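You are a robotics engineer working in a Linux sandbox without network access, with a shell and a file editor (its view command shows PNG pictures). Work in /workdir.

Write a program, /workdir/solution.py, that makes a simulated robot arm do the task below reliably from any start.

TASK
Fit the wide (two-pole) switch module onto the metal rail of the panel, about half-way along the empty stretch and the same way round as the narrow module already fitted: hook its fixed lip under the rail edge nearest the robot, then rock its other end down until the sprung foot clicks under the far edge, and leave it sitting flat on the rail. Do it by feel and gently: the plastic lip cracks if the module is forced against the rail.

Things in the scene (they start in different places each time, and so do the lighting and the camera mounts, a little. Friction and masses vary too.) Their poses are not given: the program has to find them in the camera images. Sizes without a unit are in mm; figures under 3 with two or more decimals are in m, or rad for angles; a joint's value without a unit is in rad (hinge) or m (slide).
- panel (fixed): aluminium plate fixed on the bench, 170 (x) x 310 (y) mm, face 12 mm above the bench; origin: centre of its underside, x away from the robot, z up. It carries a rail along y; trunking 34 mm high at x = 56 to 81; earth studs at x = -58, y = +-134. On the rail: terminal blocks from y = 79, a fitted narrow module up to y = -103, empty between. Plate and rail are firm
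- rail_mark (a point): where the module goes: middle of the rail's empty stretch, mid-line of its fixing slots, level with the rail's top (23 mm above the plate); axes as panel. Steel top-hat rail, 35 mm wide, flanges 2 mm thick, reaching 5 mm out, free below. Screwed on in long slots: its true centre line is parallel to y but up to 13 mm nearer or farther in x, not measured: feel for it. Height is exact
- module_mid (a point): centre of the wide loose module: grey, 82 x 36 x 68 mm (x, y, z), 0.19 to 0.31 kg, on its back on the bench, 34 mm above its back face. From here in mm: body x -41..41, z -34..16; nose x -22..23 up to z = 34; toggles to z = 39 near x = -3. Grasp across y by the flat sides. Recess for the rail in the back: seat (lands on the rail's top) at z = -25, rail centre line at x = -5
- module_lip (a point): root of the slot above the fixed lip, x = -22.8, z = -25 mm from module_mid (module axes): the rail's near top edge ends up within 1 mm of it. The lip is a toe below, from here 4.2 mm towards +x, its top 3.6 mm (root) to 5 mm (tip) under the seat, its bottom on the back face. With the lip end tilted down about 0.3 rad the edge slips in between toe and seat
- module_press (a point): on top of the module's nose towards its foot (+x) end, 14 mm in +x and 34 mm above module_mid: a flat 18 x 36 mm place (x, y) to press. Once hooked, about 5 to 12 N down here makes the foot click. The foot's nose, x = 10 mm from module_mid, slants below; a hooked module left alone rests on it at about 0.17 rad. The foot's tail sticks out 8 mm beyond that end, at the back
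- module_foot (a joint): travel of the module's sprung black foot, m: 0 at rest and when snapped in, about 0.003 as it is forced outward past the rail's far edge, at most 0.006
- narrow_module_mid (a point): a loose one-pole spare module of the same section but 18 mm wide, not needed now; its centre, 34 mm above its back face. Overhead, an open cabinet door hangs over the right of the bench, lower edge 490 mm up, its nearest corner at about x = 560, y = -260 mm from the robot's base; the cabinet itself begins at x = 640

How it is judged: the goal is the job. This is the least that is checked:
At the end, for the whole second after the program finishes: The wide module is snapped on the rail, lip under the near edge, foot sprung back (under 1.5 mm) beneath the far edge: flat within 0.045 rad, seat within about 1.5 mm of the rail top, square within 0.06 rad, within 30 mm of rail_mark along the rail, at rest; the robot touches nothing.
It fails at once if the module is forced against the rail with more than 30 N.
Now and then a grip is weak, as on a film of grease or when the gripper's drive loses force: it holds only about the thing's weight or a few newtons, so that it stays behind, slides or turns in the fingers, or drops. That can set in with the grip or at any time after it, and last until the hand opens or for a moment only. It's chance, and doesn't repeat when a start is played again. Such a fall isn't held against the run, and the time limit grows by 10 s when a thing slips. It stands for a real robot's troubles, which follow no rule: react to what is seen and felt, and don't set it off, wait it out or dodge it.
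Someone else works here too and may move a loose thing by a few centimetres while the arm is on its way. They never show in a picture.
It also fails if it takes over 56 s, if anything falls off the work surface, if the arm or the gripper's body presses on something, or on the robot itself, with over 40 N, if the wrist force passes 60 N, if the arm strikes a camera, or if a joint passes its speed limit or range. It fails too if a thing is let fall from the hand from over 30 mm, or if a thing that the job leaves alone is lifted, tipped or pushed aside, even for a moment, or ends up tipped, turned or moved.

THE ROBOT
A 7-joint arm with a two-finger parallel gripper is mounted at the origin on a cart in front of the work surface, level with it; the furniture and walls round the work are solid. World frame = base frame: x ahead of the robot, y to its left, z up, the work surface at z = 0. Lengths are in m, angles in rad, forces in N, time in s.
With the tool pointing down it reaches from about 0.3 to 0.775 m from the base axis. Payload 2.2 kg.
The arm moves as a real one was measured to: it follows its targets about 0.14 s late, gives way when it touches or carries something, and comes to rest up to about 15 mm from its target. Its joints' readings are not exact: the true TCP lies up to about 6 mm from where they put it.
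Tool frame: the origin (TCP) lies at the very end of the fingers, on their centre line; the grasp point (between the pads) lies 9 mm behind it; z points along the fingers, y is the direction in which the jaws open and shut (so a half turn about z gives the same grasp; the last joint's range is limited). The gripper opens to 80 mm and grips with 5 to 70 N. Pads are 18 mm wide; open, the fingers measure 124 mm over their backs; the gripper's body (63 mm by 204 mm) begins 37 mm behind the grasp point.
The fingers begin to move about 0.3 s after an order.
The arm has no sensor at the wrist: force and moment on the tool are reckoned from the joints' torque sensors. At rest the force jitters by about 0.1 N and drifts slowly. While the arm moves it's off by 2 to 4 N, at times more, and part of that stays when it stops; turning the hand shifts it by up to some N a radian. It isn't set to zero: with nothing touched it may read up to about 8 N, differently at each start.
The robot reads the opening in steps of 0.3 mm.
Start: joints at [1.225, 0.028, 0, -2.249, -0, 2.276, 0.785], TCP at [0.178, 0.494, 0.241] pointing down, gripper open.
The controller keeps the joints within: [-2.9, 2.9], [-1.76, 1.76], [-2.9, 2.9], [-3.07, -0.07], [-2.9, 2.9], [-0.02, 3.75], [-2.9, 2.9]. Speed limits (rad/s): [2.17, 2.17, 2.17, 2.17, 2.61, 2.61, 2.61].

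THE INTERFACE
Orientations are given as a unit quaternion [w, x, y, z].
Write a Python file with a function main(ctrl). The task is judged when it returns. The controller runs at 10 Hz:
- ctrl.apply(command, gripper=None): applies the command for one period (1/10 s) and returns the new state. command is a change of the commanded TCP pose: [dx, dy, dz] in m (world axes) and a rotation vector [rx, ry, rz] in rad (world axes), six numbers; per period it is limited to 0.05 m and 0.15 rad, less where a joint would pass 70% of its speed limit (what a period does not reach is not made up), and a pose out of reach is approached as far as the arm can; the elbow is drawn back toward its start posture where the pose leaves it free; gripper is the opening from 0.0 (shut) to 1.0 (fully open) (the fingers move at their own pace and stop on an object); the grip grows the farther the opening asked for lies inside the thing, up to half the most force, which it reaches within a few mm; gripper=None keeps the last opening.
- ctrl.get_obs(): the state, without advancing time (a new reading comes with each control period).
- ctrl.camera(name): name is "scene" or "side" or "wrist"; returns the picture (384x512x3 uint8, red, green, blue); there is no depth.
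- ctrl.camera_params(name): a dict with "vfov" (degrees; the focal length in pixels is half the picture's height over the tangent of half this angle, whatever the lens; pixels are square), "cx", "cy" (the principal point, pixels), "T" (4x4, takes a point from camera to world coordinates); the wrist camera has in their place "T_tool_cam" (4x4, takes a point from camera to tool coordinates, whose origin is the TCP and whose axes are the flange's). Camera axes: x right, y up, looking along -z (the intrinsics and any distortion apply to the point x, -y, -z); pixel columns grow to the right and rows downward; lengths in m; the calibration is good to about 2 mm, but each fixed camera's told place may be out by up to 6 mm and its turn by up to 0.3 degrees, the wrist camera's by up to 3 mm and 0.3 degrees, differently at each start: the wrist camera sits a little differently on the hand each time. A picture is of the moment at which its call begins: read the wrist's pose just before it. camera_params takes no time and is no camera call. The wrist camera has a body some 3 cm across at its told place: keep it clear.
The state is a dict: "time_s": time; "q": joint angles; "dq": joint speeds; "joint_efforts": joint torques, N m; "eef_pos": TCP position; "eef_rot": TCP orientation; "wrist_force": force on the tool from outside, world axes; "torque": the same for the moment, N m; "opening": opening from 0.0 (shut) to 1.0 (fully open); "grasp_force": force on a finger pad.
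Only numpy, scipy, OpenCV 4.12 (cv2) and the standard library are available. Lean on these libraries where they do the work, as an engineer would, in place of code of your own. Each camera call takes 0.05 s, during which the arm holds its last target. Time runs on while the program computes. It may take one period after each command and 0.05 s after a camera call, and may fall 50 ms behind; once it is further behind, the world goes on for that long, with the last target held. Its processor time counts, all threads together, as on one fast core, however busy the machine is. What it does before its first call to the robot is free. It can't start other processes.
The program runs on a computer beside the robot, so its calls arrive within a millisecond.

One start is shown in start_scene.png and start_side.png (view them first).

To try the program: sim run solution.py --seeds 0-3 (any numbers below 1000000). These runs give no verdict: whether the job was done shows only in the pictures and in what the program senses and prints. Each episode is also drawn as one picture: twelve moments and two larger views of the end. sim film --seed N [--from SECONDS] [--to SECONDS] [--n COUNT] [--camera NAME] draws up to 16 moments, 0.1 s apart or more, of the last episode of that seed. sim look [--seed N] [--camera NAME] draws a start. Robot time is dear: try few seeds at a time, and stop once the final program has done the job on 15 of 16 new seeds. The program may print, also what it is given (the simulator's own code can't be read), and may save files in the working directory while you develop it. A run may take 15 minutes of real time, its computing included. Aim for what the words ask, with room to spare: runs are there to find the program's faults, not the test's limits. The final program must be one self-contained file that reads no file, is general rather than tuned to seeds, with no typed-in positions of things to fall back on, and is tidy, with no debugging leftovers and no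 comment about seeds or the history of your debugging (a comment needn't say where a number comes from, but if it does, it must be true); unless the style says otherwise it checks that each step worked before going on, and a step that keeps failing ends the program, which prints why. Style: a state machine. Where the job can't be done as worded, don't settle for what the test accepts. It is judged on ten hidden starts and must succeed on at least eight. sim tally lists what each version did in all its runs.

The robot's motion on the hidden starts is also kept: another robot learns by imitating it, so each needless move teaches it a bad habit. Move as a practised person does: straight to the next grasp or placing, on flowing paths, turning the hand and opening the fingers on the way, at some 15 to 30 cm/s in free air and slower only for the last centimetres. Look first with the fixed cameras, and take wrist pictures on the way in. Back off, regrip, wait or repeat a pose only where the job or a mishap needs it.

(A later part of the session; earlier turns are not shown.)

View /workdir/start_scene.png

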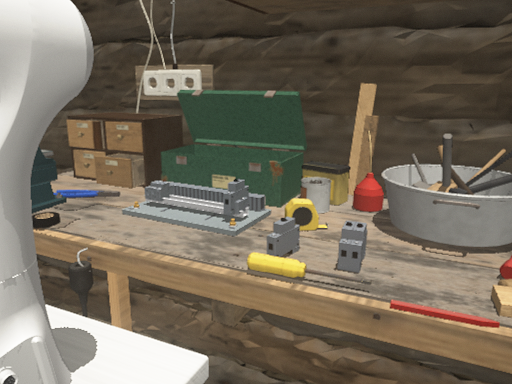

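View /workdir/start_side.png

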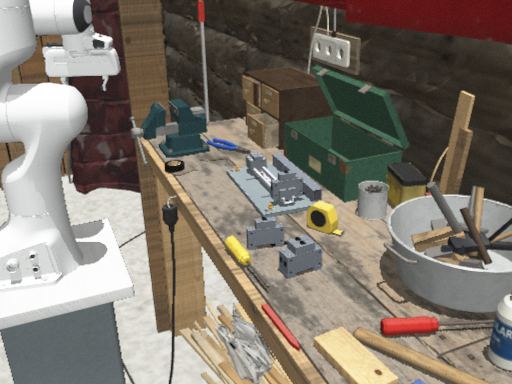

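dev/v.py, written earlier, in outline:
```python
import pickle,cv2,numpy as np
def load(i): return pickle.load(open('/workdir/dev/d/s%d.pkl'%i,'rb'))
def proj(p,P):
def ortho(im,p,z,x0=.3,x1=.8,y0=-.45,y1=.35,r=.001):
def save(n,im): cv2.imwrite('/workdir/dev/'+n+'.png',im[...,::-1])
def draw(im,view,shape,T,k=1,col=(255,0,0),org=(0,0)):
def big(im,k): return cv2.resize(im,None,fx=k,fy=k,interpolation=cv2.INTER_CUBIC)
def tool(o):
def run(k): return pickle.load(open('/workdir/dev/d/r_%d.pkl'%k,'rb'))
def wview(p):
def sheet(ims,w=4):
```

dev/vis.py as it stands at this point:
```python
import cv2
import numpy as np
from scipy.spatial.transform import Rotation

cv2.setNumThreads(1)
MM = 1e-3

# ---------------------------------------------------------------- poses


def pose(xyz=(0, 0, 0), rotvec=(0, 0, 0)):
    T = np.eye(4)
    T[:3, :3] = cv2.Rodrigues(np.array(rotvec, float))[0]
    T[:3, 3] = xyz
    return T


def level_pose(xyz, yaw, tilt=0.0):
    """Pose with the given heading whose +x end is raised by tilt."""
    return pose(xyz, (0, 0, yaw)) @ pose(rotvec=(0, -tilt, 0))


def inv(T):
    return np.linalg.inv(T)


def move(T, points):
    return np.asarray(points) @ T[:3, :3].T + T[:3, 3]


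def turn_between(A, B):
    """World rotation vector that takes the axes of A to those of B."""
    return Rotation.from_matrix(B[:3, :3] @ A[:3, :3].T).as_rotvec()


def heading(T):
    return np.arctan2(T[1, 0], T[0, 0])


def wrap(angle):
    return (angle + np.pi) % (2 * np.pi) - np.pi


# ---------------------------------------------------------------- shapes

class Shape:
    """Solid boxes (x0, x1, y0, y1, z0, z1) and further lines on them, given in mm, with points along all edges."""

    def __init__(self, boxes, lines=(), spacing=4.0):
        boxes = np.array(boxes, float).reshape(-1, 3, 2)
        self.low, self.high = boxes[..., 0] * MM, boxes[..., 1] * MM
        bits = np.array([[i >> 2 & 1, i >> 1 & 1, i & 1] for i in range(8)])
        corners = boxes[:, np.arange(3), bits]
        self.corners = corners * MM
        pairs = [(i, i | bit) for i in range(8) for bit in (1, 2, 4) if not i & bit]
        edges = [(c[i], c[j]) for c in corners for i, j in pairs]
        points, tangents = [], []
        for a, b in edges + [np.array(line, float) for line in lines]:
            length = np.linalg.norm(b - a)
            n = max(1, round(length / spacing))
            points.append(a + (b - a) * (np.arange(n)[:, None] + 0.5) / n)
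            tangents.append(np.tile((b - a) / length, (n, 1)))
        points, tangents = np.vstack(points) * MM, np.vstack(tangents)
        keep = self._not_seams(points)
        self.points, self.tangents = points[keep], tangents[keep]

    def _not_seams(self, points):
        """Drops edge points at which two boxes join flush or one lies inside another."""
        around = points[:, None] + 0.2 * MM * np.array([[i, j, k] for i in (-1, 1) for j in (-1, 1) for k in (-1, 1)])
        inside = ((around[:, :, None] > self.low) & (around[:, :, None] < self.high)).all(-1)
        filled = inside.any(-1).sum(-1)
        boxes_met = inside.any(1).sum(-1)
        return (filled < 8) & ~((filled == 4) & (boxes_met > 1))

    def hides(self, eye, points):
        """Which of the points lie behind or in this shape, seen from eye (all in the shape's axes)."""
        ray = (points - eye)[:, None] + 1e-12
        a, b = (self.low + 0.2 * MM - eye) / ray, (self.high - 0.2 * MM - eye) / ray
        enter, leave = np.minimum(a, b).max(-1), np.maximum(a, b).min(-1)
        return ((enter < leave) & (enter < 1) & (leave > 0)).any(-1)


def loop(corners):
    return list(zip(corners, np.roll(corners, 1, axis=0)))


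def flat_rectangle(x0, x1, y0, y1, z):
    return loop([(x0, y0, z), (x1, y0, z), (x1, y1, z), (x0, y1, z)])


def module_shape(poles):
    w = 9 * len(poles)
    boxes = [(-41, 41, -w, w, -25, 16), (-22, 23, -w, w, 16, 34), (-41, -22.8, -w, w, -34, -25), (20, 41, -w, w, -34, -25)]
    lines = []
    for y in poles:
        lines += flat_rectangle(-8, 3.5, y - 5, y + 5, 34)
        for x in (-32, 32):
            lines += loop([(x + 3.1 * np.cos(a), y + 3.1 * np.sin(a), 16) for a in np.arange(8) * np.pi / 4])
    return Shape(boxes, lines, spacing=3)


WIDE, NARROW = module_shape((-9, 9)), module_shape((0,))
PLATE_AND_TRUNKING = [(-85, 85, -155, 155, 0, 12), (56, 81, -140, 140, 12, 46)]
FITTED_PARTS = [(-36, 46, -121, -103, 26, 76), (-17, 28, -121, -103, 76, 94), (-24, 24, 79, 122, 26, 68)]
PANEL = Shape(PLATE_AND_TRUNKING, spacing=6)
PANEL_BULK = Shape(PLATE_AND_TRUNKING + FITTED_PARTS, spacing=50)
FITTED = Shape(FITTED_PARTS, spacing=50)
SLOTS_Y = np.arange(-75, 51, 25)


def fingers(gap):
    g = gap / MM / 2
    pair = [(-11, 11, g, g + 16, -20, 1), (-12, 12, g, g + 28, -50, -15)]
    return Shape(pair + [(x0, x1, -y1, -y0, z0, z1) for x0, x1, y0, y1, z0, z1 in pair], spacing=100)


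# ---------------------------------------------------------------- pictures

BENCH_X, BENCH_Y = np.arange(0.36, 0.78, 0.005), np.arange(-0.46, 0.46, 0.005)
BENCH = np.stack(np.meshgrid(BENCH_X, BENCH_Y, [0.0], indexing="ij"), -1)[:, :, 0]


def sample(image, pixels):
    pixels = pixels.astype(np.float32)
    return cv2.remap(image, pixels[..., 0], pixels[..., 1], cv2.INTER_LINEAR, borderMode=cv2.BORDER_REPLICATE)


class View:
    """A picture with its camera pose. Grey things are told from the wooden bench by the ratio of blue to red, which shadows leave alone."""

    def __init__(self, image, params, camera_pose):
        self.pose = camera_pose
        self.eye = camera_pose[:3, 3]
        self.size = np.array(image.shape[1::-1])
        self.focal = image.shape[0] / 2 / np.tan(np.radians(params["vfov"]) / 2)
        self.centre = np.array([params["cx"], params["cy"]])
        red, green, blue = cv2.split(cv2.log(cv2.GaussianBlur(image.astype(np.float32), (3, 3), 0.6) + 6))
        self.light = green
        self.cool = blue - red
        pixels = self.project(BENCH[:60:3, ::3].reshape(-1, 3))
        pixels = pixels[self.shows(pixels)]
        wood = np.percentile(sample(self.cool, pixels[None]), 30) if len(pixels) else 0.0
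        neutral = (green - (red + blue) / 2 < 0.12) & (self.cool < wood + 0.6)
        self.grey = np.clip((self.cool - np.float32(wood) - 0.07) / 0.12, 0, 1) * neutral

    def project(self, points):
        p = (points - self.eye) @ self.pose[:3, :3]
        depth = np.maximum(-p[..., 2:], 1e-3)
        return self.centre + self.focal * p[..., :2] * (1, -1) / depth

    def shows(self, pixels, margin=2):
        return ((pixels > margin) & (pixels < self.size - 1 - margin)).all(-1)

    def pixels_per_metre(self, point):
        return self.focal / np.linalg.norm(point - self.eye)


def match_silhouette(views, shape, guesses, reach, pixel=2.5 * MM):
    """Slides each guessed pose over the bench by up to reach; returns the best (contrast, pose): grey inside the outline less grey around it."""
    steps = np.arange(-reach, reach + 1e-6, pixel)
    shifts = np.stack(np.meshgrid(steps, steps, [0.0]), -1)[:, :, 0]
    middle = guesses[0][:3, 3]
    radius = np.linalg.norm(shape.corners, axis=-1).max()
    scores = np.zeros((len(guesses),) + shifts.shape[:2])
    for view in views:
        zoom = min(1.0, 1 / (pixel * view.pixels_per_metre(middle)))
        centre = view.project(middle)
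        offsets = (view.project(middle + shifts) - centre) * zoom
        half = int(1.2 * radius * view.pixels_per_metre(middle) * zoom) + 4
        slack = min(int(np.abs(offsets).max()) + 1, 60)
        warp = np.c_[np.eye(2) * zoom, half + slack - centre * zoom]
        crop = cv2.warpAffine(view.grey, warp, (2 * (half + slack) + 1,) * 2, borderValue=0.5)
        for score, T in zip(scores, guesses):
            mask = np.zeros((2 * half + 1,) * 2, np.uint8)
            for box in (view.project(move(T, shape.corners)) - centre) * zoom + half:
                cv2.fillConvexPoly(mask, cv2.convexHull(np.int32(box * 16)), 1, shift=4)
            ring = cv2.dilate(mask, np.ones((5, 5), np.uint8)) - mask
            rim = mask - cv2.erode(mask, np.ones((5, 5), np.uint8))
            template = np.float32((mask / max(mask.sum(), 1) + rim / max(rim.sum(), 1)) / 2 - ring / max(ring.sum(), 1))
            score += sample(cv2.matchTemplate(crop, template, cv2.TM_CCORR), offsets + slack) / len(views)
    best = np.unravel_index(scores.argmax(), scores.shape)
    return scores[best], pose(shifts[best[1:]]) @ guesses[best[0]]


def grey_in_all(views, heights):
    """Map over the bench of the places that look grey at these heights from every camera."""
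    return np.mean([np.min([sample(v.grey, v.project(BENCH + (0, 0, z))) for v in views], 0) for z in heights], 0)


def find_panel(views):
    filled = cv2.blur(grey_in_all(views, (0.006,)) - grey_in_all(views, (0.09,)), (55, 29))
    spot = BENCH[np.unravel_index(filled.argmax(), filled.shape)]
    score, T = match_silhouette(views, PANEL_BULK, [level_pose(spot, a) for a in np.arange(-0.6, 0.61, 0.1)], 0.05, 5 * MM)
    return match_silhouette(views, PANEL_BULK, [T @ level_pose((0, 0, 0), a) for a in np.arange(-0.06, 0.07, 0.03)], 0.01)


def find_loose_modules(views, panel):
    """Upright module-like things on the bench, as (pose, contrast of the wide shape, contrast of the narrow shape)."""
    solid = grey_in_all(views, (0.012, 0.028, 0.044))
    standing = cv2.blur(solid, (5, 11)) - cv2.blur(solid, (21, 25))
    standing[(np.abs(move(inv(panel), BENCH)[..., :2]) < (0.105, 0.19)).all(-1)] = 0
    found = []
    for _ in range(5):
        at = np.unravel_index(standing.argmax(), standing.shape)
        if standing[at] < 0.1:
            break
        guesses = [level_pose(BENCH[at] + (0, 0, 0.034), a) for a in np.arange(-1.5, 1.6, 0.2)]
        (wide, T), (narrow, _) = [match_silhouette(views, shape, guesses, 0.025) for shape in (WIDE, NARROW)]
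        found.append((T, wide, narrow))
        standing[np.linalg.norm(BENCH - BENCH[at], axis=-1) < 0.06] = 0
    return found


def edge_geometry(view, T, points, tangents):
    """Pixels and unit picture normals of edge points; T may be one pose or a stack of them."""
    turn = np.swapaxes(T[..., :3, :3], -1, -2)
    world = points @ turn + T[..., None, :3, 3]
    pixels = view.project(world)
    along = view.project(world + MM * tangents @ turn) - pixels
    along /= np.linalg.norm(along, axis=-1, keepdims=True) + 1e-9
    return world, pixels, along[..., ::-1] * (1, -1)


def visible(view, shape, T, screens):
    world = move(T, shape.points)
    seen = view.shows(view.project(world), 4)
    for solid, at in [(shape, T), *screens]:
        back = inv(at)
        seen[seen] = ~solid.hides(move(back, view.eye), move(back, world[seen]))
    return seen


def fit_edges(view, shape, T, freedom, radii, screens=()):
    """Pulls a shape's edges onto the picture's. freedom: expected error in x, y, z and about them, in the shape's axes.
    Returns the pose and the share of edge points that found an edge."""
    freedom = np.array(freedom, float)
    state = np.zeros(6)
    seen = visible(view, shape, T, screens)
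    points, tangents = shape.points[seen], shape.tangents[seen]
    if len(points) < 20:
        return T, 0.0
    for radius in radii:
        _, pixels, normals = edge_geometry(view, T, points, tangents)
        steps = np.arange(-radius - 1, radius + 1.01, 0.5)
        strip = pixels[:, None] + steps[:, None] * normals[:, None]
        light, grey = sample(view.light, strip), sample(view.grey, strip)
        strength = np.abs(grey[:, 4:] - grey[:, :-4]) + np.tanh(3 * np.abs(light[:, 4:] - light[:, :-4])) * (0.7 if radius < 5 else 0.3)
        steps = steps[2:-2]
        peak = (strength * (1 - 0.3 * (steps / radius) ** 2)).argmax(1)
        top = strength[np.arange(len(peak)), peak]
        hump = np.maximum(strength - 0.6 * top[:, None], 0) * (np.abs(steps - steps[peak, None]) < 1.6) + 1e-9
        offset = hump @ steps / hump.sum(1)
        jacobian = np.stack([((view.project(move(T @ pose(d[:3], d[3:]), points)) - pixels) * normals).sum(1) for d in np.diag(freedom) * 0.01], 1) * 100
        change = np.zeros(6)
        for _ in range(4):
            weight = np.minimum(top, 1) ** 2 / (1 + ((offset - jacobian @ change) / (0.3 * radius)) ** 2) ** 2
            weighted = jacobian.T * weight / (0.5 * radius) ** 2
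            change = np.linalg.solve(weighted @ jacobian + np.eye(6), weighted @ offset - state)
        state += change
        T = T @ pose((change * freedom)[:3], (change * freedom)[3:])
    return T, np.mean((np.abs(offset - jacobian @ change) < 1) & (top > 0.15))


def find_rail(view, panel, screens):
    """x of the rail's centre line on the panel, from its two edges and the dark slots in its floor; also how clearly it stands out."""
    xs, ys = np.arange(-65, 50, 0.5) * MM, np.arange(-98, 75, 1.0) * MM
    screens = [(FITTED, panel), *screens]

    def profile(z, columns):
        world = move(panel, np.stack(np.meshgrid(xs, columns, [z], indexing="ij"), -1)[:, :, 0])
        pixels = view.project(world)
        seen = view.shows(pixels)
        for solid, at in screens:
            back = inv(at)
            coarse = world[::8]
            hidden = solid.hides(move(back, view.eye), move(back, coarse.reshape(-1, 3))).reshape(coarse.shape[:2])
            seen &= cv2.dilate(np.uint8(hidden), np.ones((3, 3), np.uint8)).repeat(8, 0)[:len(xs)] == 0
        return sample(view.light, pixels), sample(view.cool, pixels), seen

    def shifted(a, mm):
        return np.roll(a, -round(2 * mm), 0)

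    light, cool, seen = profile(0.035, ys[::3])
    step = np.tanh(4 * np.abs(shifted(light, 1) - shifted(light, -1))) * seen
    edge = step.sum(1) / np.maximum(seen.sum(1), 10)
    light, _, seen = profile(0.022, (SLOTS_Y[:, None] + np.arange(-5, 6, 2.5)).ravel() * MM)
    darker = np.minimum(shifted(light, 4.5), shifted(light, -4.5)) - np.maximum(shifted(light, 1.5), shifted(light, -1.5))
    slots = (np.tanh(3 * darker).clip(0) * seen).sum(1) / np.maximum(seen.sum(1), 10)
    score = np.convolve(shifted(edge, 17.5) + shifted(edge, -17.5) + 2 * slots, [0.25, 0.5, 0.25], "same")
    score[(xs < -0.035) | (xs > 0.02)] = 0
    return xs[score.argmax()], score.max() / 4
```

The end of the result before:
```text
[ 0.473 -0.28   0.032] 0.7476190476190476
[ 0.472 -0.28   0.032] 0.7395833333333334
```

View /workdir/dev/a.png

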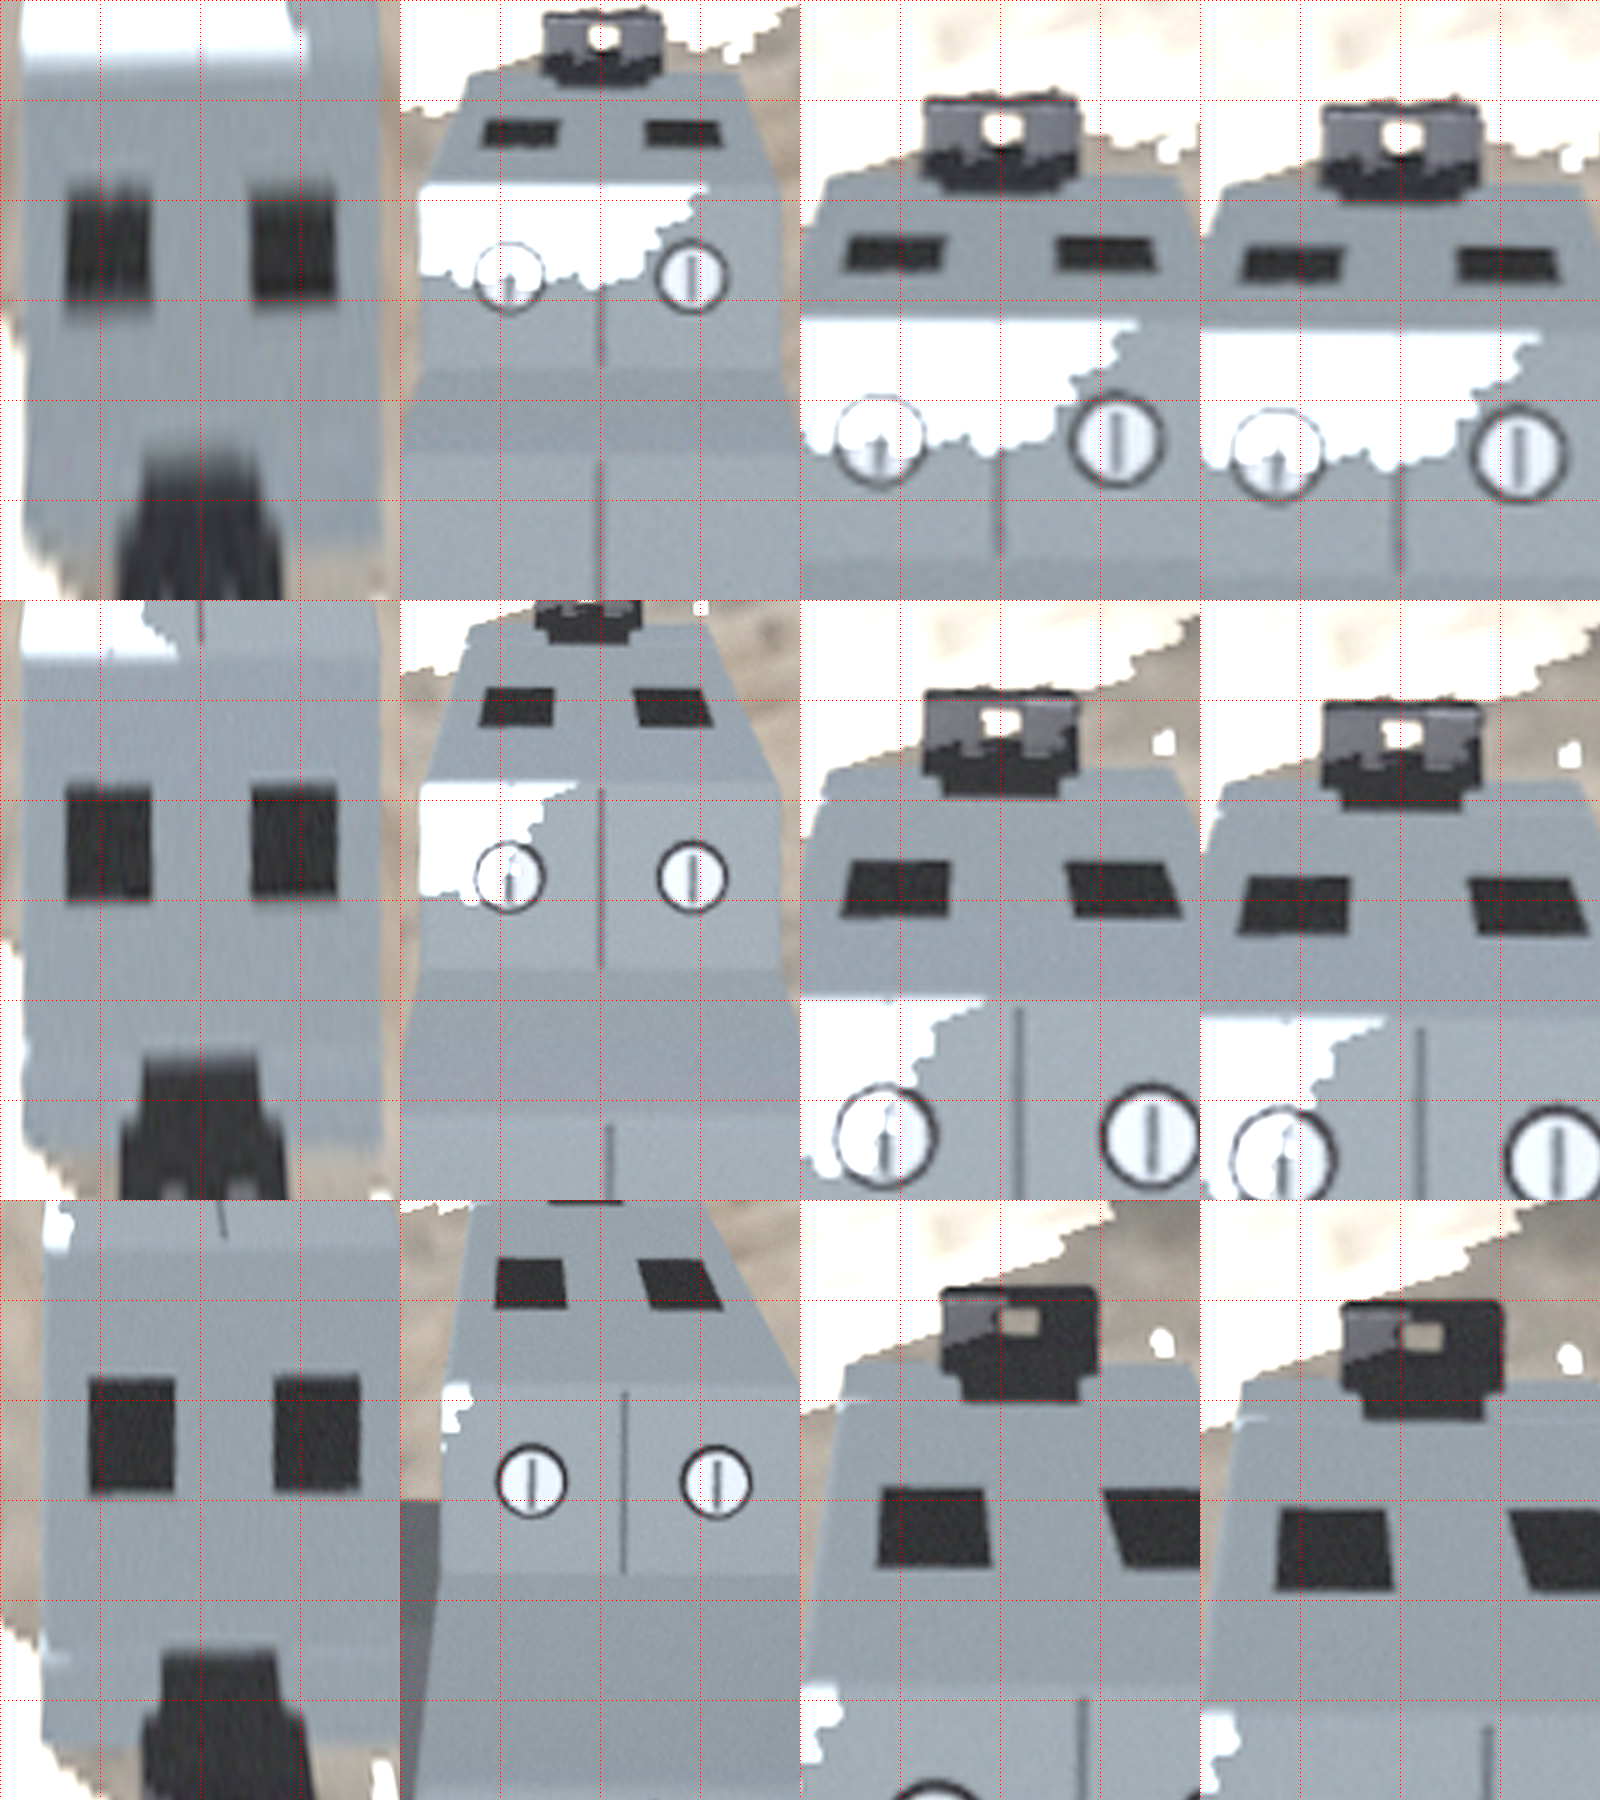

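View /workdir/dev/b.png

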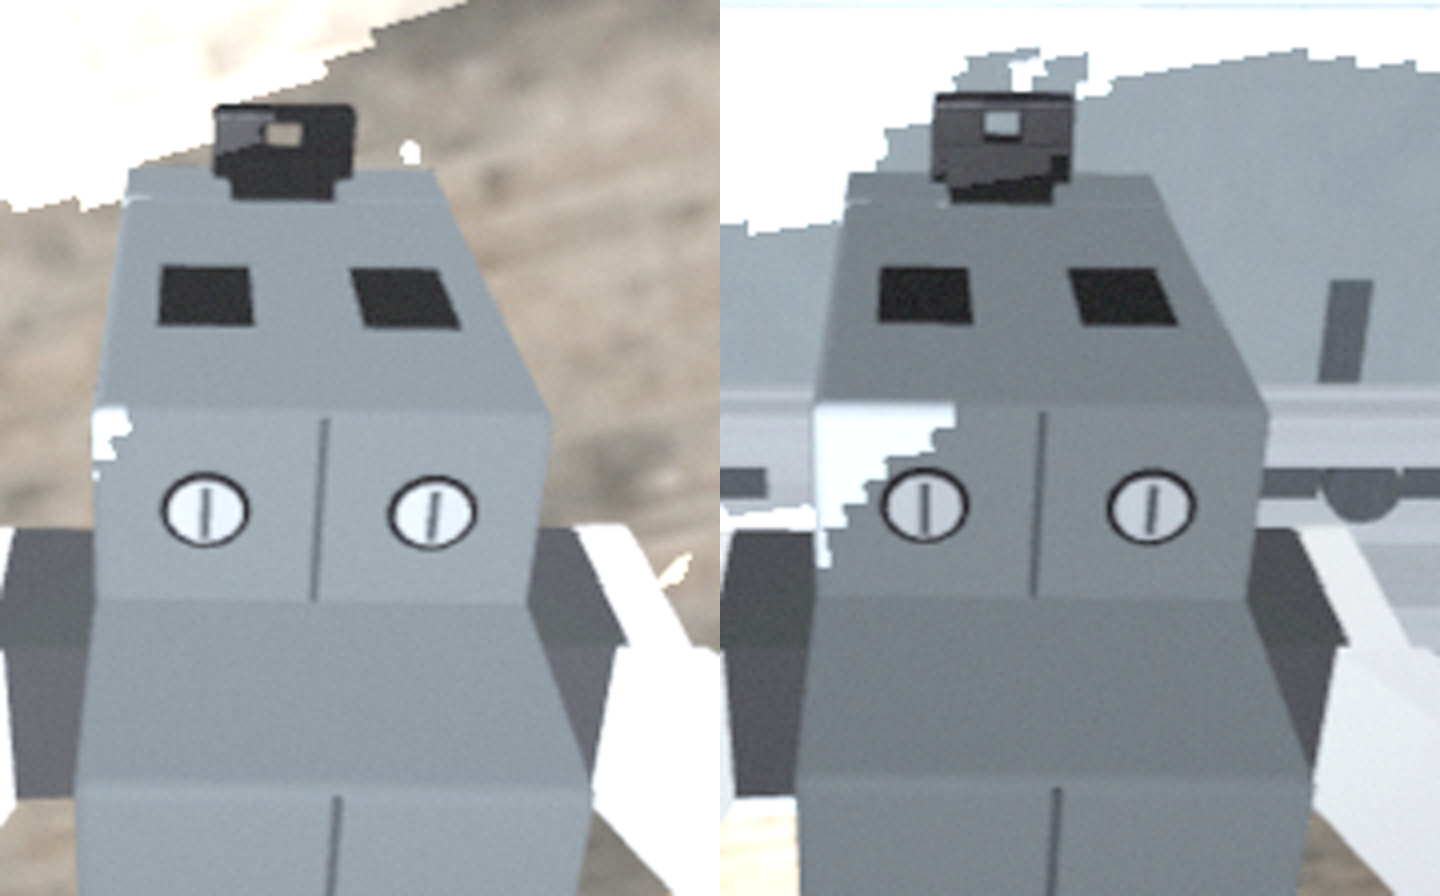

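```bash
cd /workdir/dev; python3 - <<'E'
s=open('vis.py').read()
s=s.replace('''    """Solid boxes (x0, x1, y0, y1, z0, z1) and further lines on them, given in mm, with points along all edges."""

    def __init__(self, boxes, lines=(), spacing=4.0):''','''    """Solid boxes (x0, x1, y0, y1, z0, z1) and marks on them, given in mm, with points along all their edges.
    A mark is (corners, shade): shade is 1 if it is darker than its surroundings, -1 if lighter."""

    def __init__(self, boxes, marks=(), spacing=4.0):''')
a=s.index("        edges = [(c[i]"); b=s.index("    def _not_seams")
s=s[:a]+'''        edges = [(c[i], c[j], np.zeros(3)) for c in corners for i, j in pairs]
        for outline, shade in marks:
            outline = np.array(outline, float)
            for a, b in zip(outline, np.roll(outline, 1, axis=0)):
                inward = outline.mean(0) - (a + b) / 2
                edges.append((a, b, shade * inward / np.linalg.norm(inward)))
        rows = []
        for a, b, darker in edges:
            length = np.linalg.norm(b - a)
            n = max(1, round(length / (min(spacing, 2) if darker.any() else spacing)))
            rows += [((a + (b - a) * (i + 0.5) / n) * MM, (b - a) / length, darker) for i in range(n)]
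        rows = np.array(rows)
        self.points, self.tangents, self.darker = rows[self._not_seams(rows[:, 0])].transpose(1, 0, 2)

'''+s[b:]
a=s.index("def loop"); b=s.index("WIDE, NARROW =")
s=s[:a]+'''def module_shape(poles):
    """The housing with its foot's tail and, for each pole, the toggle, two screw heads and two wire holes."""
    w = 9 * len(poles)
    boxes = [(-41, 41, -w, w, -25, 16), (-22, 23, -w, w, 16, 34), (-41, -22.8, -w, w, -34, -25), (20, 41, -w, w, -34, -25)]
    square = np.array([(-1, -1), (-1, 1), (1, 1), (1, -1)])
    ring = [(np.cos(a), np.sin(a)) for a in np.arange(12) * np.pi / 6]
    tail = min(8, w - 3)
    marks = [([(45.2 + 4 * u, tail * v, -30.5) for u, v in square], 1)]
    for y in poles:
        marks.append(([(-3.3 + 6.7 * u, y + 5 * v, 34.5) for u, v in square], 1))
        for end in (-1, 1):
            marks.append(([(32 * end + 3 * u, y + 3 * v, 16.5) for u, v in ring], -1))
            marks.append(([(41.3 * end, y + 4.3 * u, -4.5 + 5.5 * v) for u, v in square], 1))
    return Shape(boxes, marks, spacing=3)


'''+s[b:]
s=s.replace("module_shape((-9, 9))","module_shape((-9.15, 9.15))")
a=s.index("def edge_geometry"); b=s.index("def visible")
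s=s[:a]+s[b:]
a=s.index("    points, tangents = shape.points[seen]"); b=s.index("        steps = steps[2:-2]")
s=s[:a]+'''    points, tangents, darker = shape.points[seen], shape.tangents[seen], shape.darker[seen]
    if len(points) < 20:
        return T, 0.0, 0.0
    marked = darker.any(1)
    for radius in radii:
        pixels = view.project(move(T, points))
        along = view.project(move(T, points + MM * tangents)) - pixels
        normals = along[:, ::-1] * (1, -1) / (np.linalg.norm(along, axis=1, keepdims=True) + 1e-9)
        side = np.sign(((view.project(move(T, points + MM * darker)) - pixels) * normals).sum(1, keepdims=True))
        steps = np.arange(-radius - 1, radius + 1.01, 0.5)
        strip = pixels[:, None] + steps[:, None] * normals[:, None]
        light, grey = [a[:, 4:] - a[:, :-4] for a in (sample(view.light, strip), sample(view.grey, strip))]
        strength = np.where(marked[:, None], 1.5 * np.tanh(-2 * side * light).clip(0),
                            np.abs(grey) + np.tanh(3 * np.abs(light)) * (0.7 if radius < 5 else 0.3))
'''+s[b:]
s=s.replace("    return T, np.mean((np.abs(offset - jacobian @ change) < 1) & (top > 0.15))","""    found = (np.abs(offset - jacobian @ change) < 1) & (top > np.where(marked, 0.4, 0.15))
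    return T, found.mean(), found[marked].sum() / max(marked.sum(), 20)""")
s=s.replace("Returns the pose and the share of edge points that found an edge.","Returns the pose and the shares of all points, and of the marks' points, that lie on an edge.")
open('vis.py','w').write(s)
E
cat > t5.py <<'E'
from v import *
from vis import *
np.set_printoptions(precision=2)
log,pics=run(80597175)
M=level_pose((.4724,-.2799,.032),-.296)
for p in pics[4:9]:
    T,q,m=fit_edges(wview(p),WIDE,M,[.01,.01,.005,.1,.1,.1],(8,5,3,2,2)); print(T[:3,3]*1e3,turn_between(M,T)*1e3,q,m)
H=inv(tool(pics[9][1]))@M; H0=H; ims=[]
for p in pics[9:30]:
    W=tool(p[1]); v=wview(p)
    T,q,m=fit_edges(v,WIDE,W@H,[.005,.005,.005,.02,.1,.02],(8,5,3,2,2),[(fingers(.036),W)]); H=inv(W)@T
    D=inv(H0)@H
    print('%.1f'%p[1]['time_s'],D[:3,3]*1e3,turn_between(np.eye(4),D)*1e3,'%.2f %.2f'%(q,m),'tilt %.3f'%np.arcsin(T[2,0]),move(inv(level_pose((.5808,.165,.035-.0018),-.162)),move(T,(-.0228,0,-.025)))*1e3)
    im=big(np.clip(p[2][160:384,210:390]*2.,0,255).astype('u1'),4); draw(im,v,WIDE,T,4,org=(210,160)); ims.append(im)
save('a',np.hstack([ims[0],ims[-1]]))
T,q,m=fit_edges(wview(pics[30]),WIDE,T,[.005,.005,.005,.02,.1,.02],(8,5,3,2,2));print(q,m,'tilt %.3f'%np.arcsin(T[2,0]),move(inv(level_pose((.5808,.165,.035-.0018),-.162)),move(T,(-.0228,0,-.025)))*1e3)
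E
python3 t5.py
```

View /workdir/dev/a.png

```text
[ 474.5  -281.45   31.25] [ 3.05  3.53 -2.63] 0.6253229974160207 0.625
[ 473.66 -280.92   30.85] [3.   3.2  1.04] 0.6945169712793734 0.8205128205128205
[ 473.1 -280.    31.4] [-3.64 10.49 -1.36] 0.8284182305630027 0.8378378378378378
[ 472.24 -279.85   31.08] [ 2.55 16.68  1.95] 0.7549668874172185 0.7941176470588235
[ 472.34 -279.87   32.09] [ 3.89 15.34 -0.66] 0.6971830985915493 0.6764705882352942
5.5 [ 0.4  -1.86  0.34] [ 5.73  1.34 -8.64] 0.62 0.61 tilt -0.001 [ -57.65 -455.07  -25.82]
5.7 [ 0.42 -1.59  0.35] [  6.79   1.23 -15.42] 0.62 0.60 tilt -0.005 [ -60.41 -456.12  -23.69]
6.0 [ 0.36 -1.53  0.29] [  6.92   1.12 -17.06] 0.61 0.61 tilt -0.005 [ -60.43 -454.35   -3.82]
6.2 [ 0.54 -1.67  0.58] [  7.68   3.05 -13.66] 0.61 0.61 tilt 0.001 [ -56.76 -448.24   48.53]
6.5 [ 0.53 -1.63  0.53] [  8.1    2.22 -14.71] 0.62 0.61 tilt 0.027 [ -55.77 -411.12   87.79]
6.7 [ 0.49 -1.68  0.51] [  7.76   3.1  -13.11] 0.63 0.61 tilt 0.051 [ -54.4  -336.83   93.95]
7.0 [ 0.41 -1.56  0.29] [  8.15   0.06 -16.84] 0.61 0.61 tilt 0.096 [ -51.1  -266.26   94.26]
7.2 [ 0.42 -1.69  0.23] [  8.57  -1.13 -13.79] 0.62 0.61 tilt 0.139 [ -47.4  -200.9   100.32]
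7.5 [ 0.4  -1.78  0.26] [  6.16  -0.7  -12.19] 0.57 0.61 tilt 0.178 [ -48.38 -136.07  107.4 ]
7.7 [ 0.48 -1.89  0.56] [ 4.6   3.9  -9.72] 0.57 0.62 tilt 0.227 [-49.34 -74.88 112.95]
8.0 [ 0.45 -1.81  0.48] [  5.51   3.09 -12.09] 0.59 0.61 tilt 0.265 [-50.88 -24.31  89.82]
8.2 [ 0.4 -1.8  0.5] [  5.27   4.96 -13.2 ] 0.63 0.61 tilt 0.270 [-47.66  -7.88  50.62]
11.4 [ 0.28 -1.74  0.64] [  5.74  16.52 -14.09] 0.59 0.62 tilt 0.249 [-18.39 -11.3   -0.91]
11.7 [-0.21 -1.83  2.39] [  5.54  60.36 -11.46] 0.65 0.70 tilt 0.183 [-20.62 -11.89   1.61]
12.1 [-0.17 -1.89  2.49] [ 4.83 62.61 -9.83] 0.64 0.74 tilt 0.117 [-20.23 -12.1    2.04]
12.4 [-0.41 -1.86  2.51] [  4.87  70.29 -11.01] 0.60 0.72 tilt 0.044 [-20.35 -12.18   2.33]
12.8 [-0.33 -1.87  2.36] [ 6.57 71.14 -7.73] 0.63 0.77 tilt -0.016 [-19.63 -12.35   2.09]
13.1 [-0.6  -1.91  2.56] [ 8.09 81.8  -2.63] 0.60 0.75 tilt -0.085 [-19.62 -12.63   3.52]
13.5 [-0.6  -1.9   2.64] [10.42 66.27 -1.8 ] 0.55 0.70 tilt -0.128 [-19.62 -12.71   5.17]
13.8 [-0.57 -2.    2.46] [10.13 50.23  1.33] 0.54 0.72 tilt -0.127 [-19.63 -12.87   5.09]
14.2 [-0.51 -2.03  2.37] [ 9.95 45.95  1.8 ] 0.56 0.74 tilt -0.124 [-19.53 -12.87   4.92]
0.7006369426751592 0.7708333333333334 tilt -0.032 [-20.05 -12.68  -1.21]
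```

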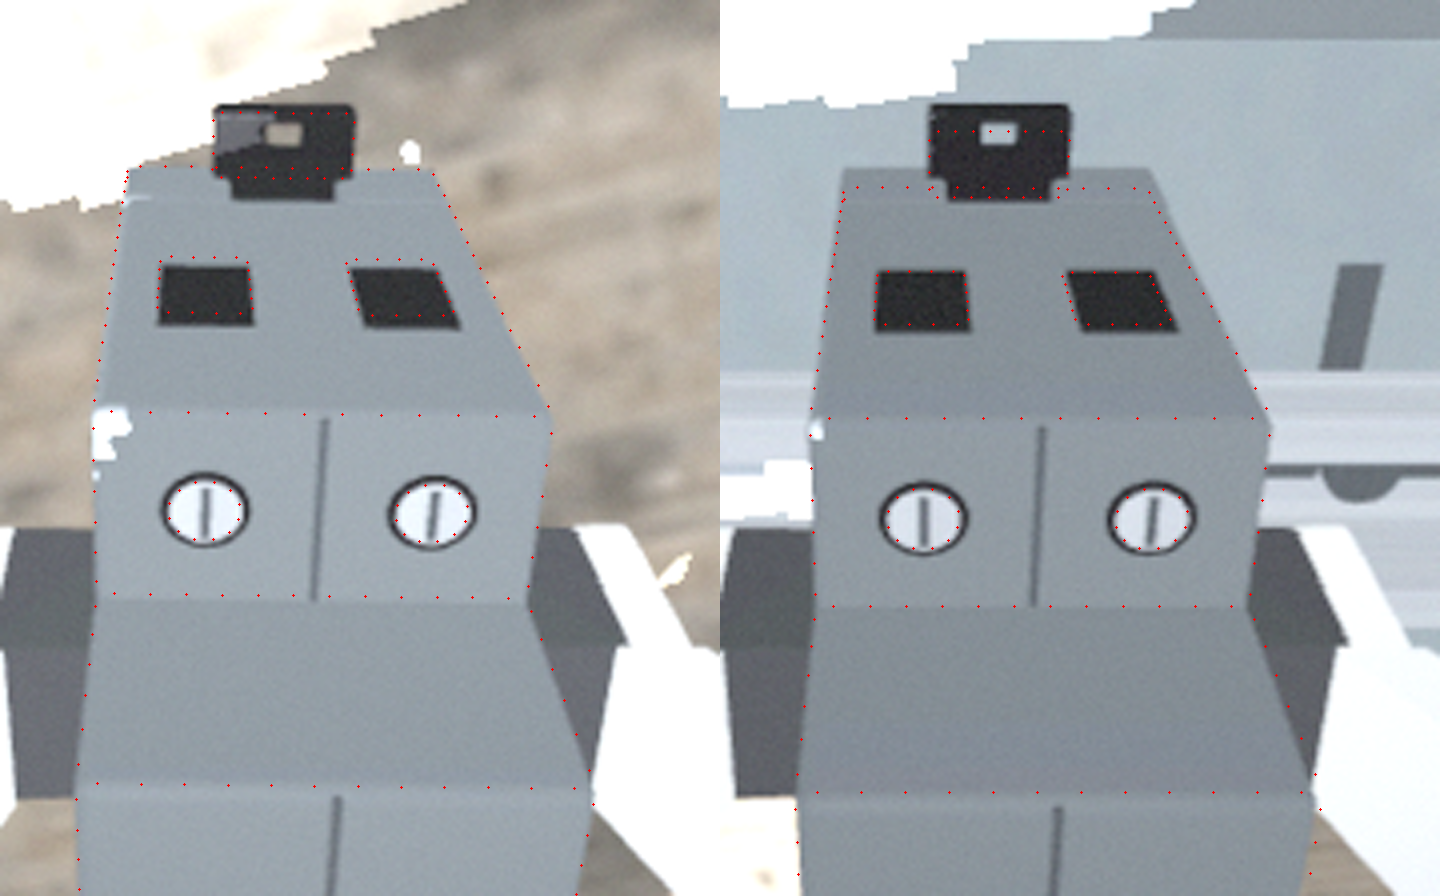

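```bash
cd /workdir/dev; cat > t6.py <<'E'
from v import *
from vis import *
np.set_printoptions(precision=2)
log,pics=run(80597175)
BOX=Shape([(-41, 41, -18, 18, -25, 16), (-22, 23, -18, 18, 16, 34), (-41, -22.8, -18, 18, -34, -25), (20, 41, -18, 18, -34, -25)],spacing=2)
def prof(p,T,a,b,n=200):
    P=(np.array(a)+np.linspace(0,1,n)[:,None]*(np.array(b)-np.array(a))); v=wview(p)
    l=sample(np.exp(v.light),v.project(move(T,P*MM))[None])[0]; g=np.gradient(cv2.GaussianBlur(l[None],(0,0),2)[0])
    from scipy.signal import find_peaks
    k,_=find_peaks(abs(g),height=.35*abs(g).max(),distance=6); ax=np.argmax(np.abs(np.subtract(b,a)))
    return ' '.join('%.1f%s'%(P[i,ax],'+' if g[i]>0 else '-') for i in k)
for i in (6,7,8,9,10):
    p=pics[i]; M=level_pose((.4724,-.2799,.032),-.296)
    if i==10: M=tool(p[1])@inv(tool(pics[9][1]))@T
    if i==9: M=M@pose((0.0003,-.0019,0))
    T,q,m=fit_edges(wview(p),WIDE,M,[.01,.01,.005,.003,.003,.1],(5,3,2,2,2),[(fingers(.036 if i>8 else .06),tool(p[1]))])
    T,q,m=fit_edges(wview(p),BOX,T,[.01,.01,.005,.003,.003,.1],(3,2,2,2),[(fingers(.036 if i>8 else .06),tool(p[1]))])
    print(i,T[:3,3]*1e3,q)
    print('  hole z',prof(p,T,(41,9,8),(41,9,-16)),' y',prof(p,T,(41,-16,-4),(41,16,-4)))
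    print('  screw x',prof(p,T,(27,-10,16),(38,-10,16)),' y',prof(p,T,(32,-15,16),(32,15,16),400))
    print('  tail x',prof(p,T,(36,-4,-30.5),(55,-4,-30.5)),' y',prof(p,T,(45,-12,-30.5),(45,12,-30.5)),'neck z',prof(p,T,(41,0,-18),(41,0,-30)))
    print('  toggle x',prof(p,T,(-20,-9,34),(10,-9,34)),' y',prof(p,T,(1,-17,34),(1,17,34)))
E
python3 t6.py
```

```text
6 [ 473.17 -279.95   31.62] 0.8233532934131736
  hole z 4.3- 0.6- -1.9- -7.3+ -8.6+ -10.0+ -10.9+ -12.3+ -13.3+ -14.2+ -14.9+  y -13.9- -5.4+ 4.4- 12.9+
  screw x 28.1- 29.6+ 35.1- 36.6+  y -12.0+ -6.5- 3.8+ 5.9+ 7.9- 9.4+ 11.4-
  tail x 40.4- 50.0+  y -8.4- -0.9+ 1.6- 8.1+ neck z -20.2- -20.9- -21.3- -22.0- -22.3- -23.0- -23.6- -24.5- -25.1- -25.7- -26.3- -27.3- -27.7- -28.5-
  toggle x -8.5- 3.7+  y -14.4- -4.5+ 3.7- 13.8+
7 [ 472.41 -279.88   31.52] 0.7295081967213115
  hole z 2.0- 0.2- -0.8- -2.4- -8.9+ -9.6+ -10.9+ -11.7+ -12.5+  y -13.6- -5.1+ 5.1- 13.4+
  screw x 28.5- 29.3+ 35.1- 36.3+  y -12.1+ -6.2- 1.8- 6.1+ 8.3- 10.3+ 12.0- 12.8+ 14.4-
  tail x 40.1- 50.5+  y -11.3- -8.0- 8.0+ neck z -23.4- -24.0- -25.0- -26.1- -26.7- -27.0- -27.4- -27.8- -28.1- -29.2-
  toggle x -9.9- 3.8+  y -14.1- -4.2+ 4.2- 14.3+
8 [ 472.31 -279.85   32.12] 0.6940639269406392
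  hole z 1.2- -10.2+  y -13.7- -5.1+ 4.9- 13.4+
  screw x 28.4- 29.3+ 35.1- 36.0+  y -12.2+ -9.7- -8.8+ -6.3- -5.5+ 6.2+ 8.7- 10.0+ 12.0- 12.9+
  tail x 39.3- 49.5- 51.0+  y -8.0- -2.2- 8.3+ neck z -25.0- -25.5- -26.6- -27.2-
  toggle x -12.6- 3.7+  y -14.4- -4.2+ 4.0- 14.3+
9 [ 472.02 -281.61   31.91] 0.6357615894039735
  hole z 2.5- -8.6+  y -13.9- -5.1+ 4.6- 13.4+
  screw x 27.8- 28.6+ 34.6- 35.5+  y -13.3- -12.6+ -10.0- -9.2+ -6.6- -5.8+ 5.2- 6.0+ 8.5- 9.4+ 11.9- 12.7+
  tail x 38.5- 50.5+ 53.6+ 54.7-  y -8.0- 8.1+ 9.7+ 11.0+ neck z -24.1- -24.9- -26.3-
  toggle x -18.9- -17.9- -8.1+ -6.9+ -0.7- 0.2- 2.6- 6.2- 9.2+  y -1.6- -0.6+
10 [ 469.32 -282.09   34.24] 0.609271523178808
  hole z 2.6- -8.6+  y -13.9- -5.1+ 4.7- 13.4+
  screw x 28.0- 28.9+ 34.8- 35.7+  y -13.1- -12.5+ -10.0- -9.1+ -6.5- -5.7+ 5.2- 6.0+ 8.5- 9.4+ 11.9- 12.7+
  tail x 38.4- 50.5+  y -8.0- 4.8+ 8.1+ 9.2+ 10.6+ neck z -24.0- -24.9- -25.4- -26.3-
  toggle x -4.5+ -3.3+ -0.9- 8.5+  y -1.6- -0.6+
```

```bash
cd /workdir/dev; python3 - <<'E'
s=open('vis.py').read()
s=s.replace("[(45.2 + 4 * u, tail * v, -30.5) for u, v in square]","[(45.6 + 4.4 * u, tail * v, -32.5) for u, v in square]")
s=s.replace("(32 * end + 3 * u, y + 3 * v, 16.5)","(32.2 * end + 2.9 * u, y + 2.9 * v, 16)")
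s=s.replace("(41.3 * end, y + 4.3 * u, -4.5 + 5.5 * v)","(41 * end, y + 4.3 * u, -4.4 + 5.6 * v)")
s=s.replace("(-3.3 + 6.7 * u, y + 5 * v, 34.5)","(-2.4 + 6.1 * u, y + 5 * v, 34)")
s=s.replace("(-9.15, 9.15)","(-9.2, 9.2)")
open('vis.py','w').write(s)
E
python3 t5.py
```

View /workdir/dev/a.png

```text
[ 474.17 -281.68   31.03] [ 7.38 -1.73 -0.25] 0.577023498694517 0.6410256410256411
[ 473.44 -281.     30.8 ] [ 2.2   0.68 -1.35] 0.6992084432717678 0.8355263157894737
[ 473.18 -280.03   31.76] [-5.35  4.25 -1.33] 0.8482384823848238 0.8888888888888888
[ 472.53 -279.95   31.67] [-1.34  3.45  2.25] 0.7751677852348994 0.803030303030303
[ 472.34 -279.94   32.2 ] [-1.93  1.16  1.02] 0.7571428571428571 0.8106060606060606
5.5 [-0.04 -1.89  0.57] [ 2.1  -3.37 -7.77] 0.72 0.88 tilt 0.003 [ -57.99 -455.16  -25.71]
5.7 [-0.   -1.78  0.71] [  3.39  -1.15 -10.73] 0.72 0.86 tilt -0.003 [ -60.82 -456.46  -23.38]
6.0 [ 0.1  -1.71  0.96] [  3.78   1.06 -13.03] 0.72 0.91 tilt -0.005 [ -60.72 -454.66   -3.15]
6.2 [ 0.2  -1.69  1.  ] [  3.06  -0.13 -13.55] 0.74 0.89 tilt 0.004 [ -57.04 -448.35   48.88]
6.5 [ 0.35 -1.66  1.23] [  2.8    0.76 -14.29] 0.74 0.89 tilt 0.028 [ -55.96 -411.28   88.45]
6.7 [ 0.14 -1.55  0.74] [  4.58  -3.89 -17.51] 0.72 0.89 tilt 0.058 [ -54.56 -336.67   94.01]
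7.0 [ 0.11 -1.63  0.68] [  1.9   -4.38 -15.62] 0.69 0.84 tilt 0.100 [ -51.34 -266.5    94.52]
7.2 [ 0.16 -1.83  0.84] [  5.35  -2.95 -10.94] 0.70 0.89 tilt 0.140 [ -47.7  -201.17  100.86]
7.5 [ 0.05 -2.07  0.77] [ 1.49 -0.8  -6.58] 0.70 0.93 tilt 0.178 [ -48.83 -136.6   107.84]
7.7 [-0.02 -2.2   0.62] [-0.24 -1.63 -3.64] 0.67 0.93 tilt 0.233 [-49.69 -75.45 112.81]
8.0 [ 0.02 -2.12  0.74] [ 1.08 -0.44 -6.03] 0.69 0.93 tilt 0.268 [-51.27 -24.87  89.9 ]
8.2 [ 0.17 -1.96  1.07] [  3.1    2.26 -10.61] 0.73 0.92 tilt 0.273 [-47.95  -8.15  51.07]
11.4 [ 0.17 -1.88  1.51] [  2.74  18.12 -11.33] 0.70 0.93 tilt 0.247 [-18.78 -11.57  -0.08]
11.7 [ 0.21 -1.81  1.5 ] [  3.78  14.33 -13.55] 0.68 0.90 tilt 0.229 [-18.66 -11.9    0.05]
12.1 [ 0.19 -1.85  1.41] [  3.43  14.46 -12.24] 0.69 0.91 tilt 0.165 [-18.34 -12.09   0.13]
12.4 [ 0.18 -1.89  1.91] [  3.61  28.5  -11.79] 0.66 0.84 tilt 0.085 [-18.59 -12.25   0.92]
12.8 [ 0.07 -1.86  1.77] [ 5.27 32.31 -9.7 ] 0.69 0.85 tilt 0.023 [-18.22 -12.34   0.63]
13.1 [-0.17 -1.87  1.39] [ 8.4  28.39 -4.63] 0.72 0.91 tilt -0.032 [-17.92 -12.56   1.05]
13.5 [-0.1  -1.9   1.19] [ 9.96  6.08 -2.57] 0.70 0.91 tilt -0.068 [-17.84 -12.74   2.18]
13.8 [-0.07 -1.96  1.1 ] [10.59 -9.19 -0.68] 0.69 0.91 tilt -0.068 [-17.88 -12.79   2.2 ]
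14.2 [-0.11 -1.99  0.89] [  9.63 -13.63  -0.31] 0.69 0.89 tilt -0.064 [-17.88 -12.82   1.92]
0.7796052631578947 0.8161764705882353 tilt 0.003 [-18.68 -12.63  -2.14]
```

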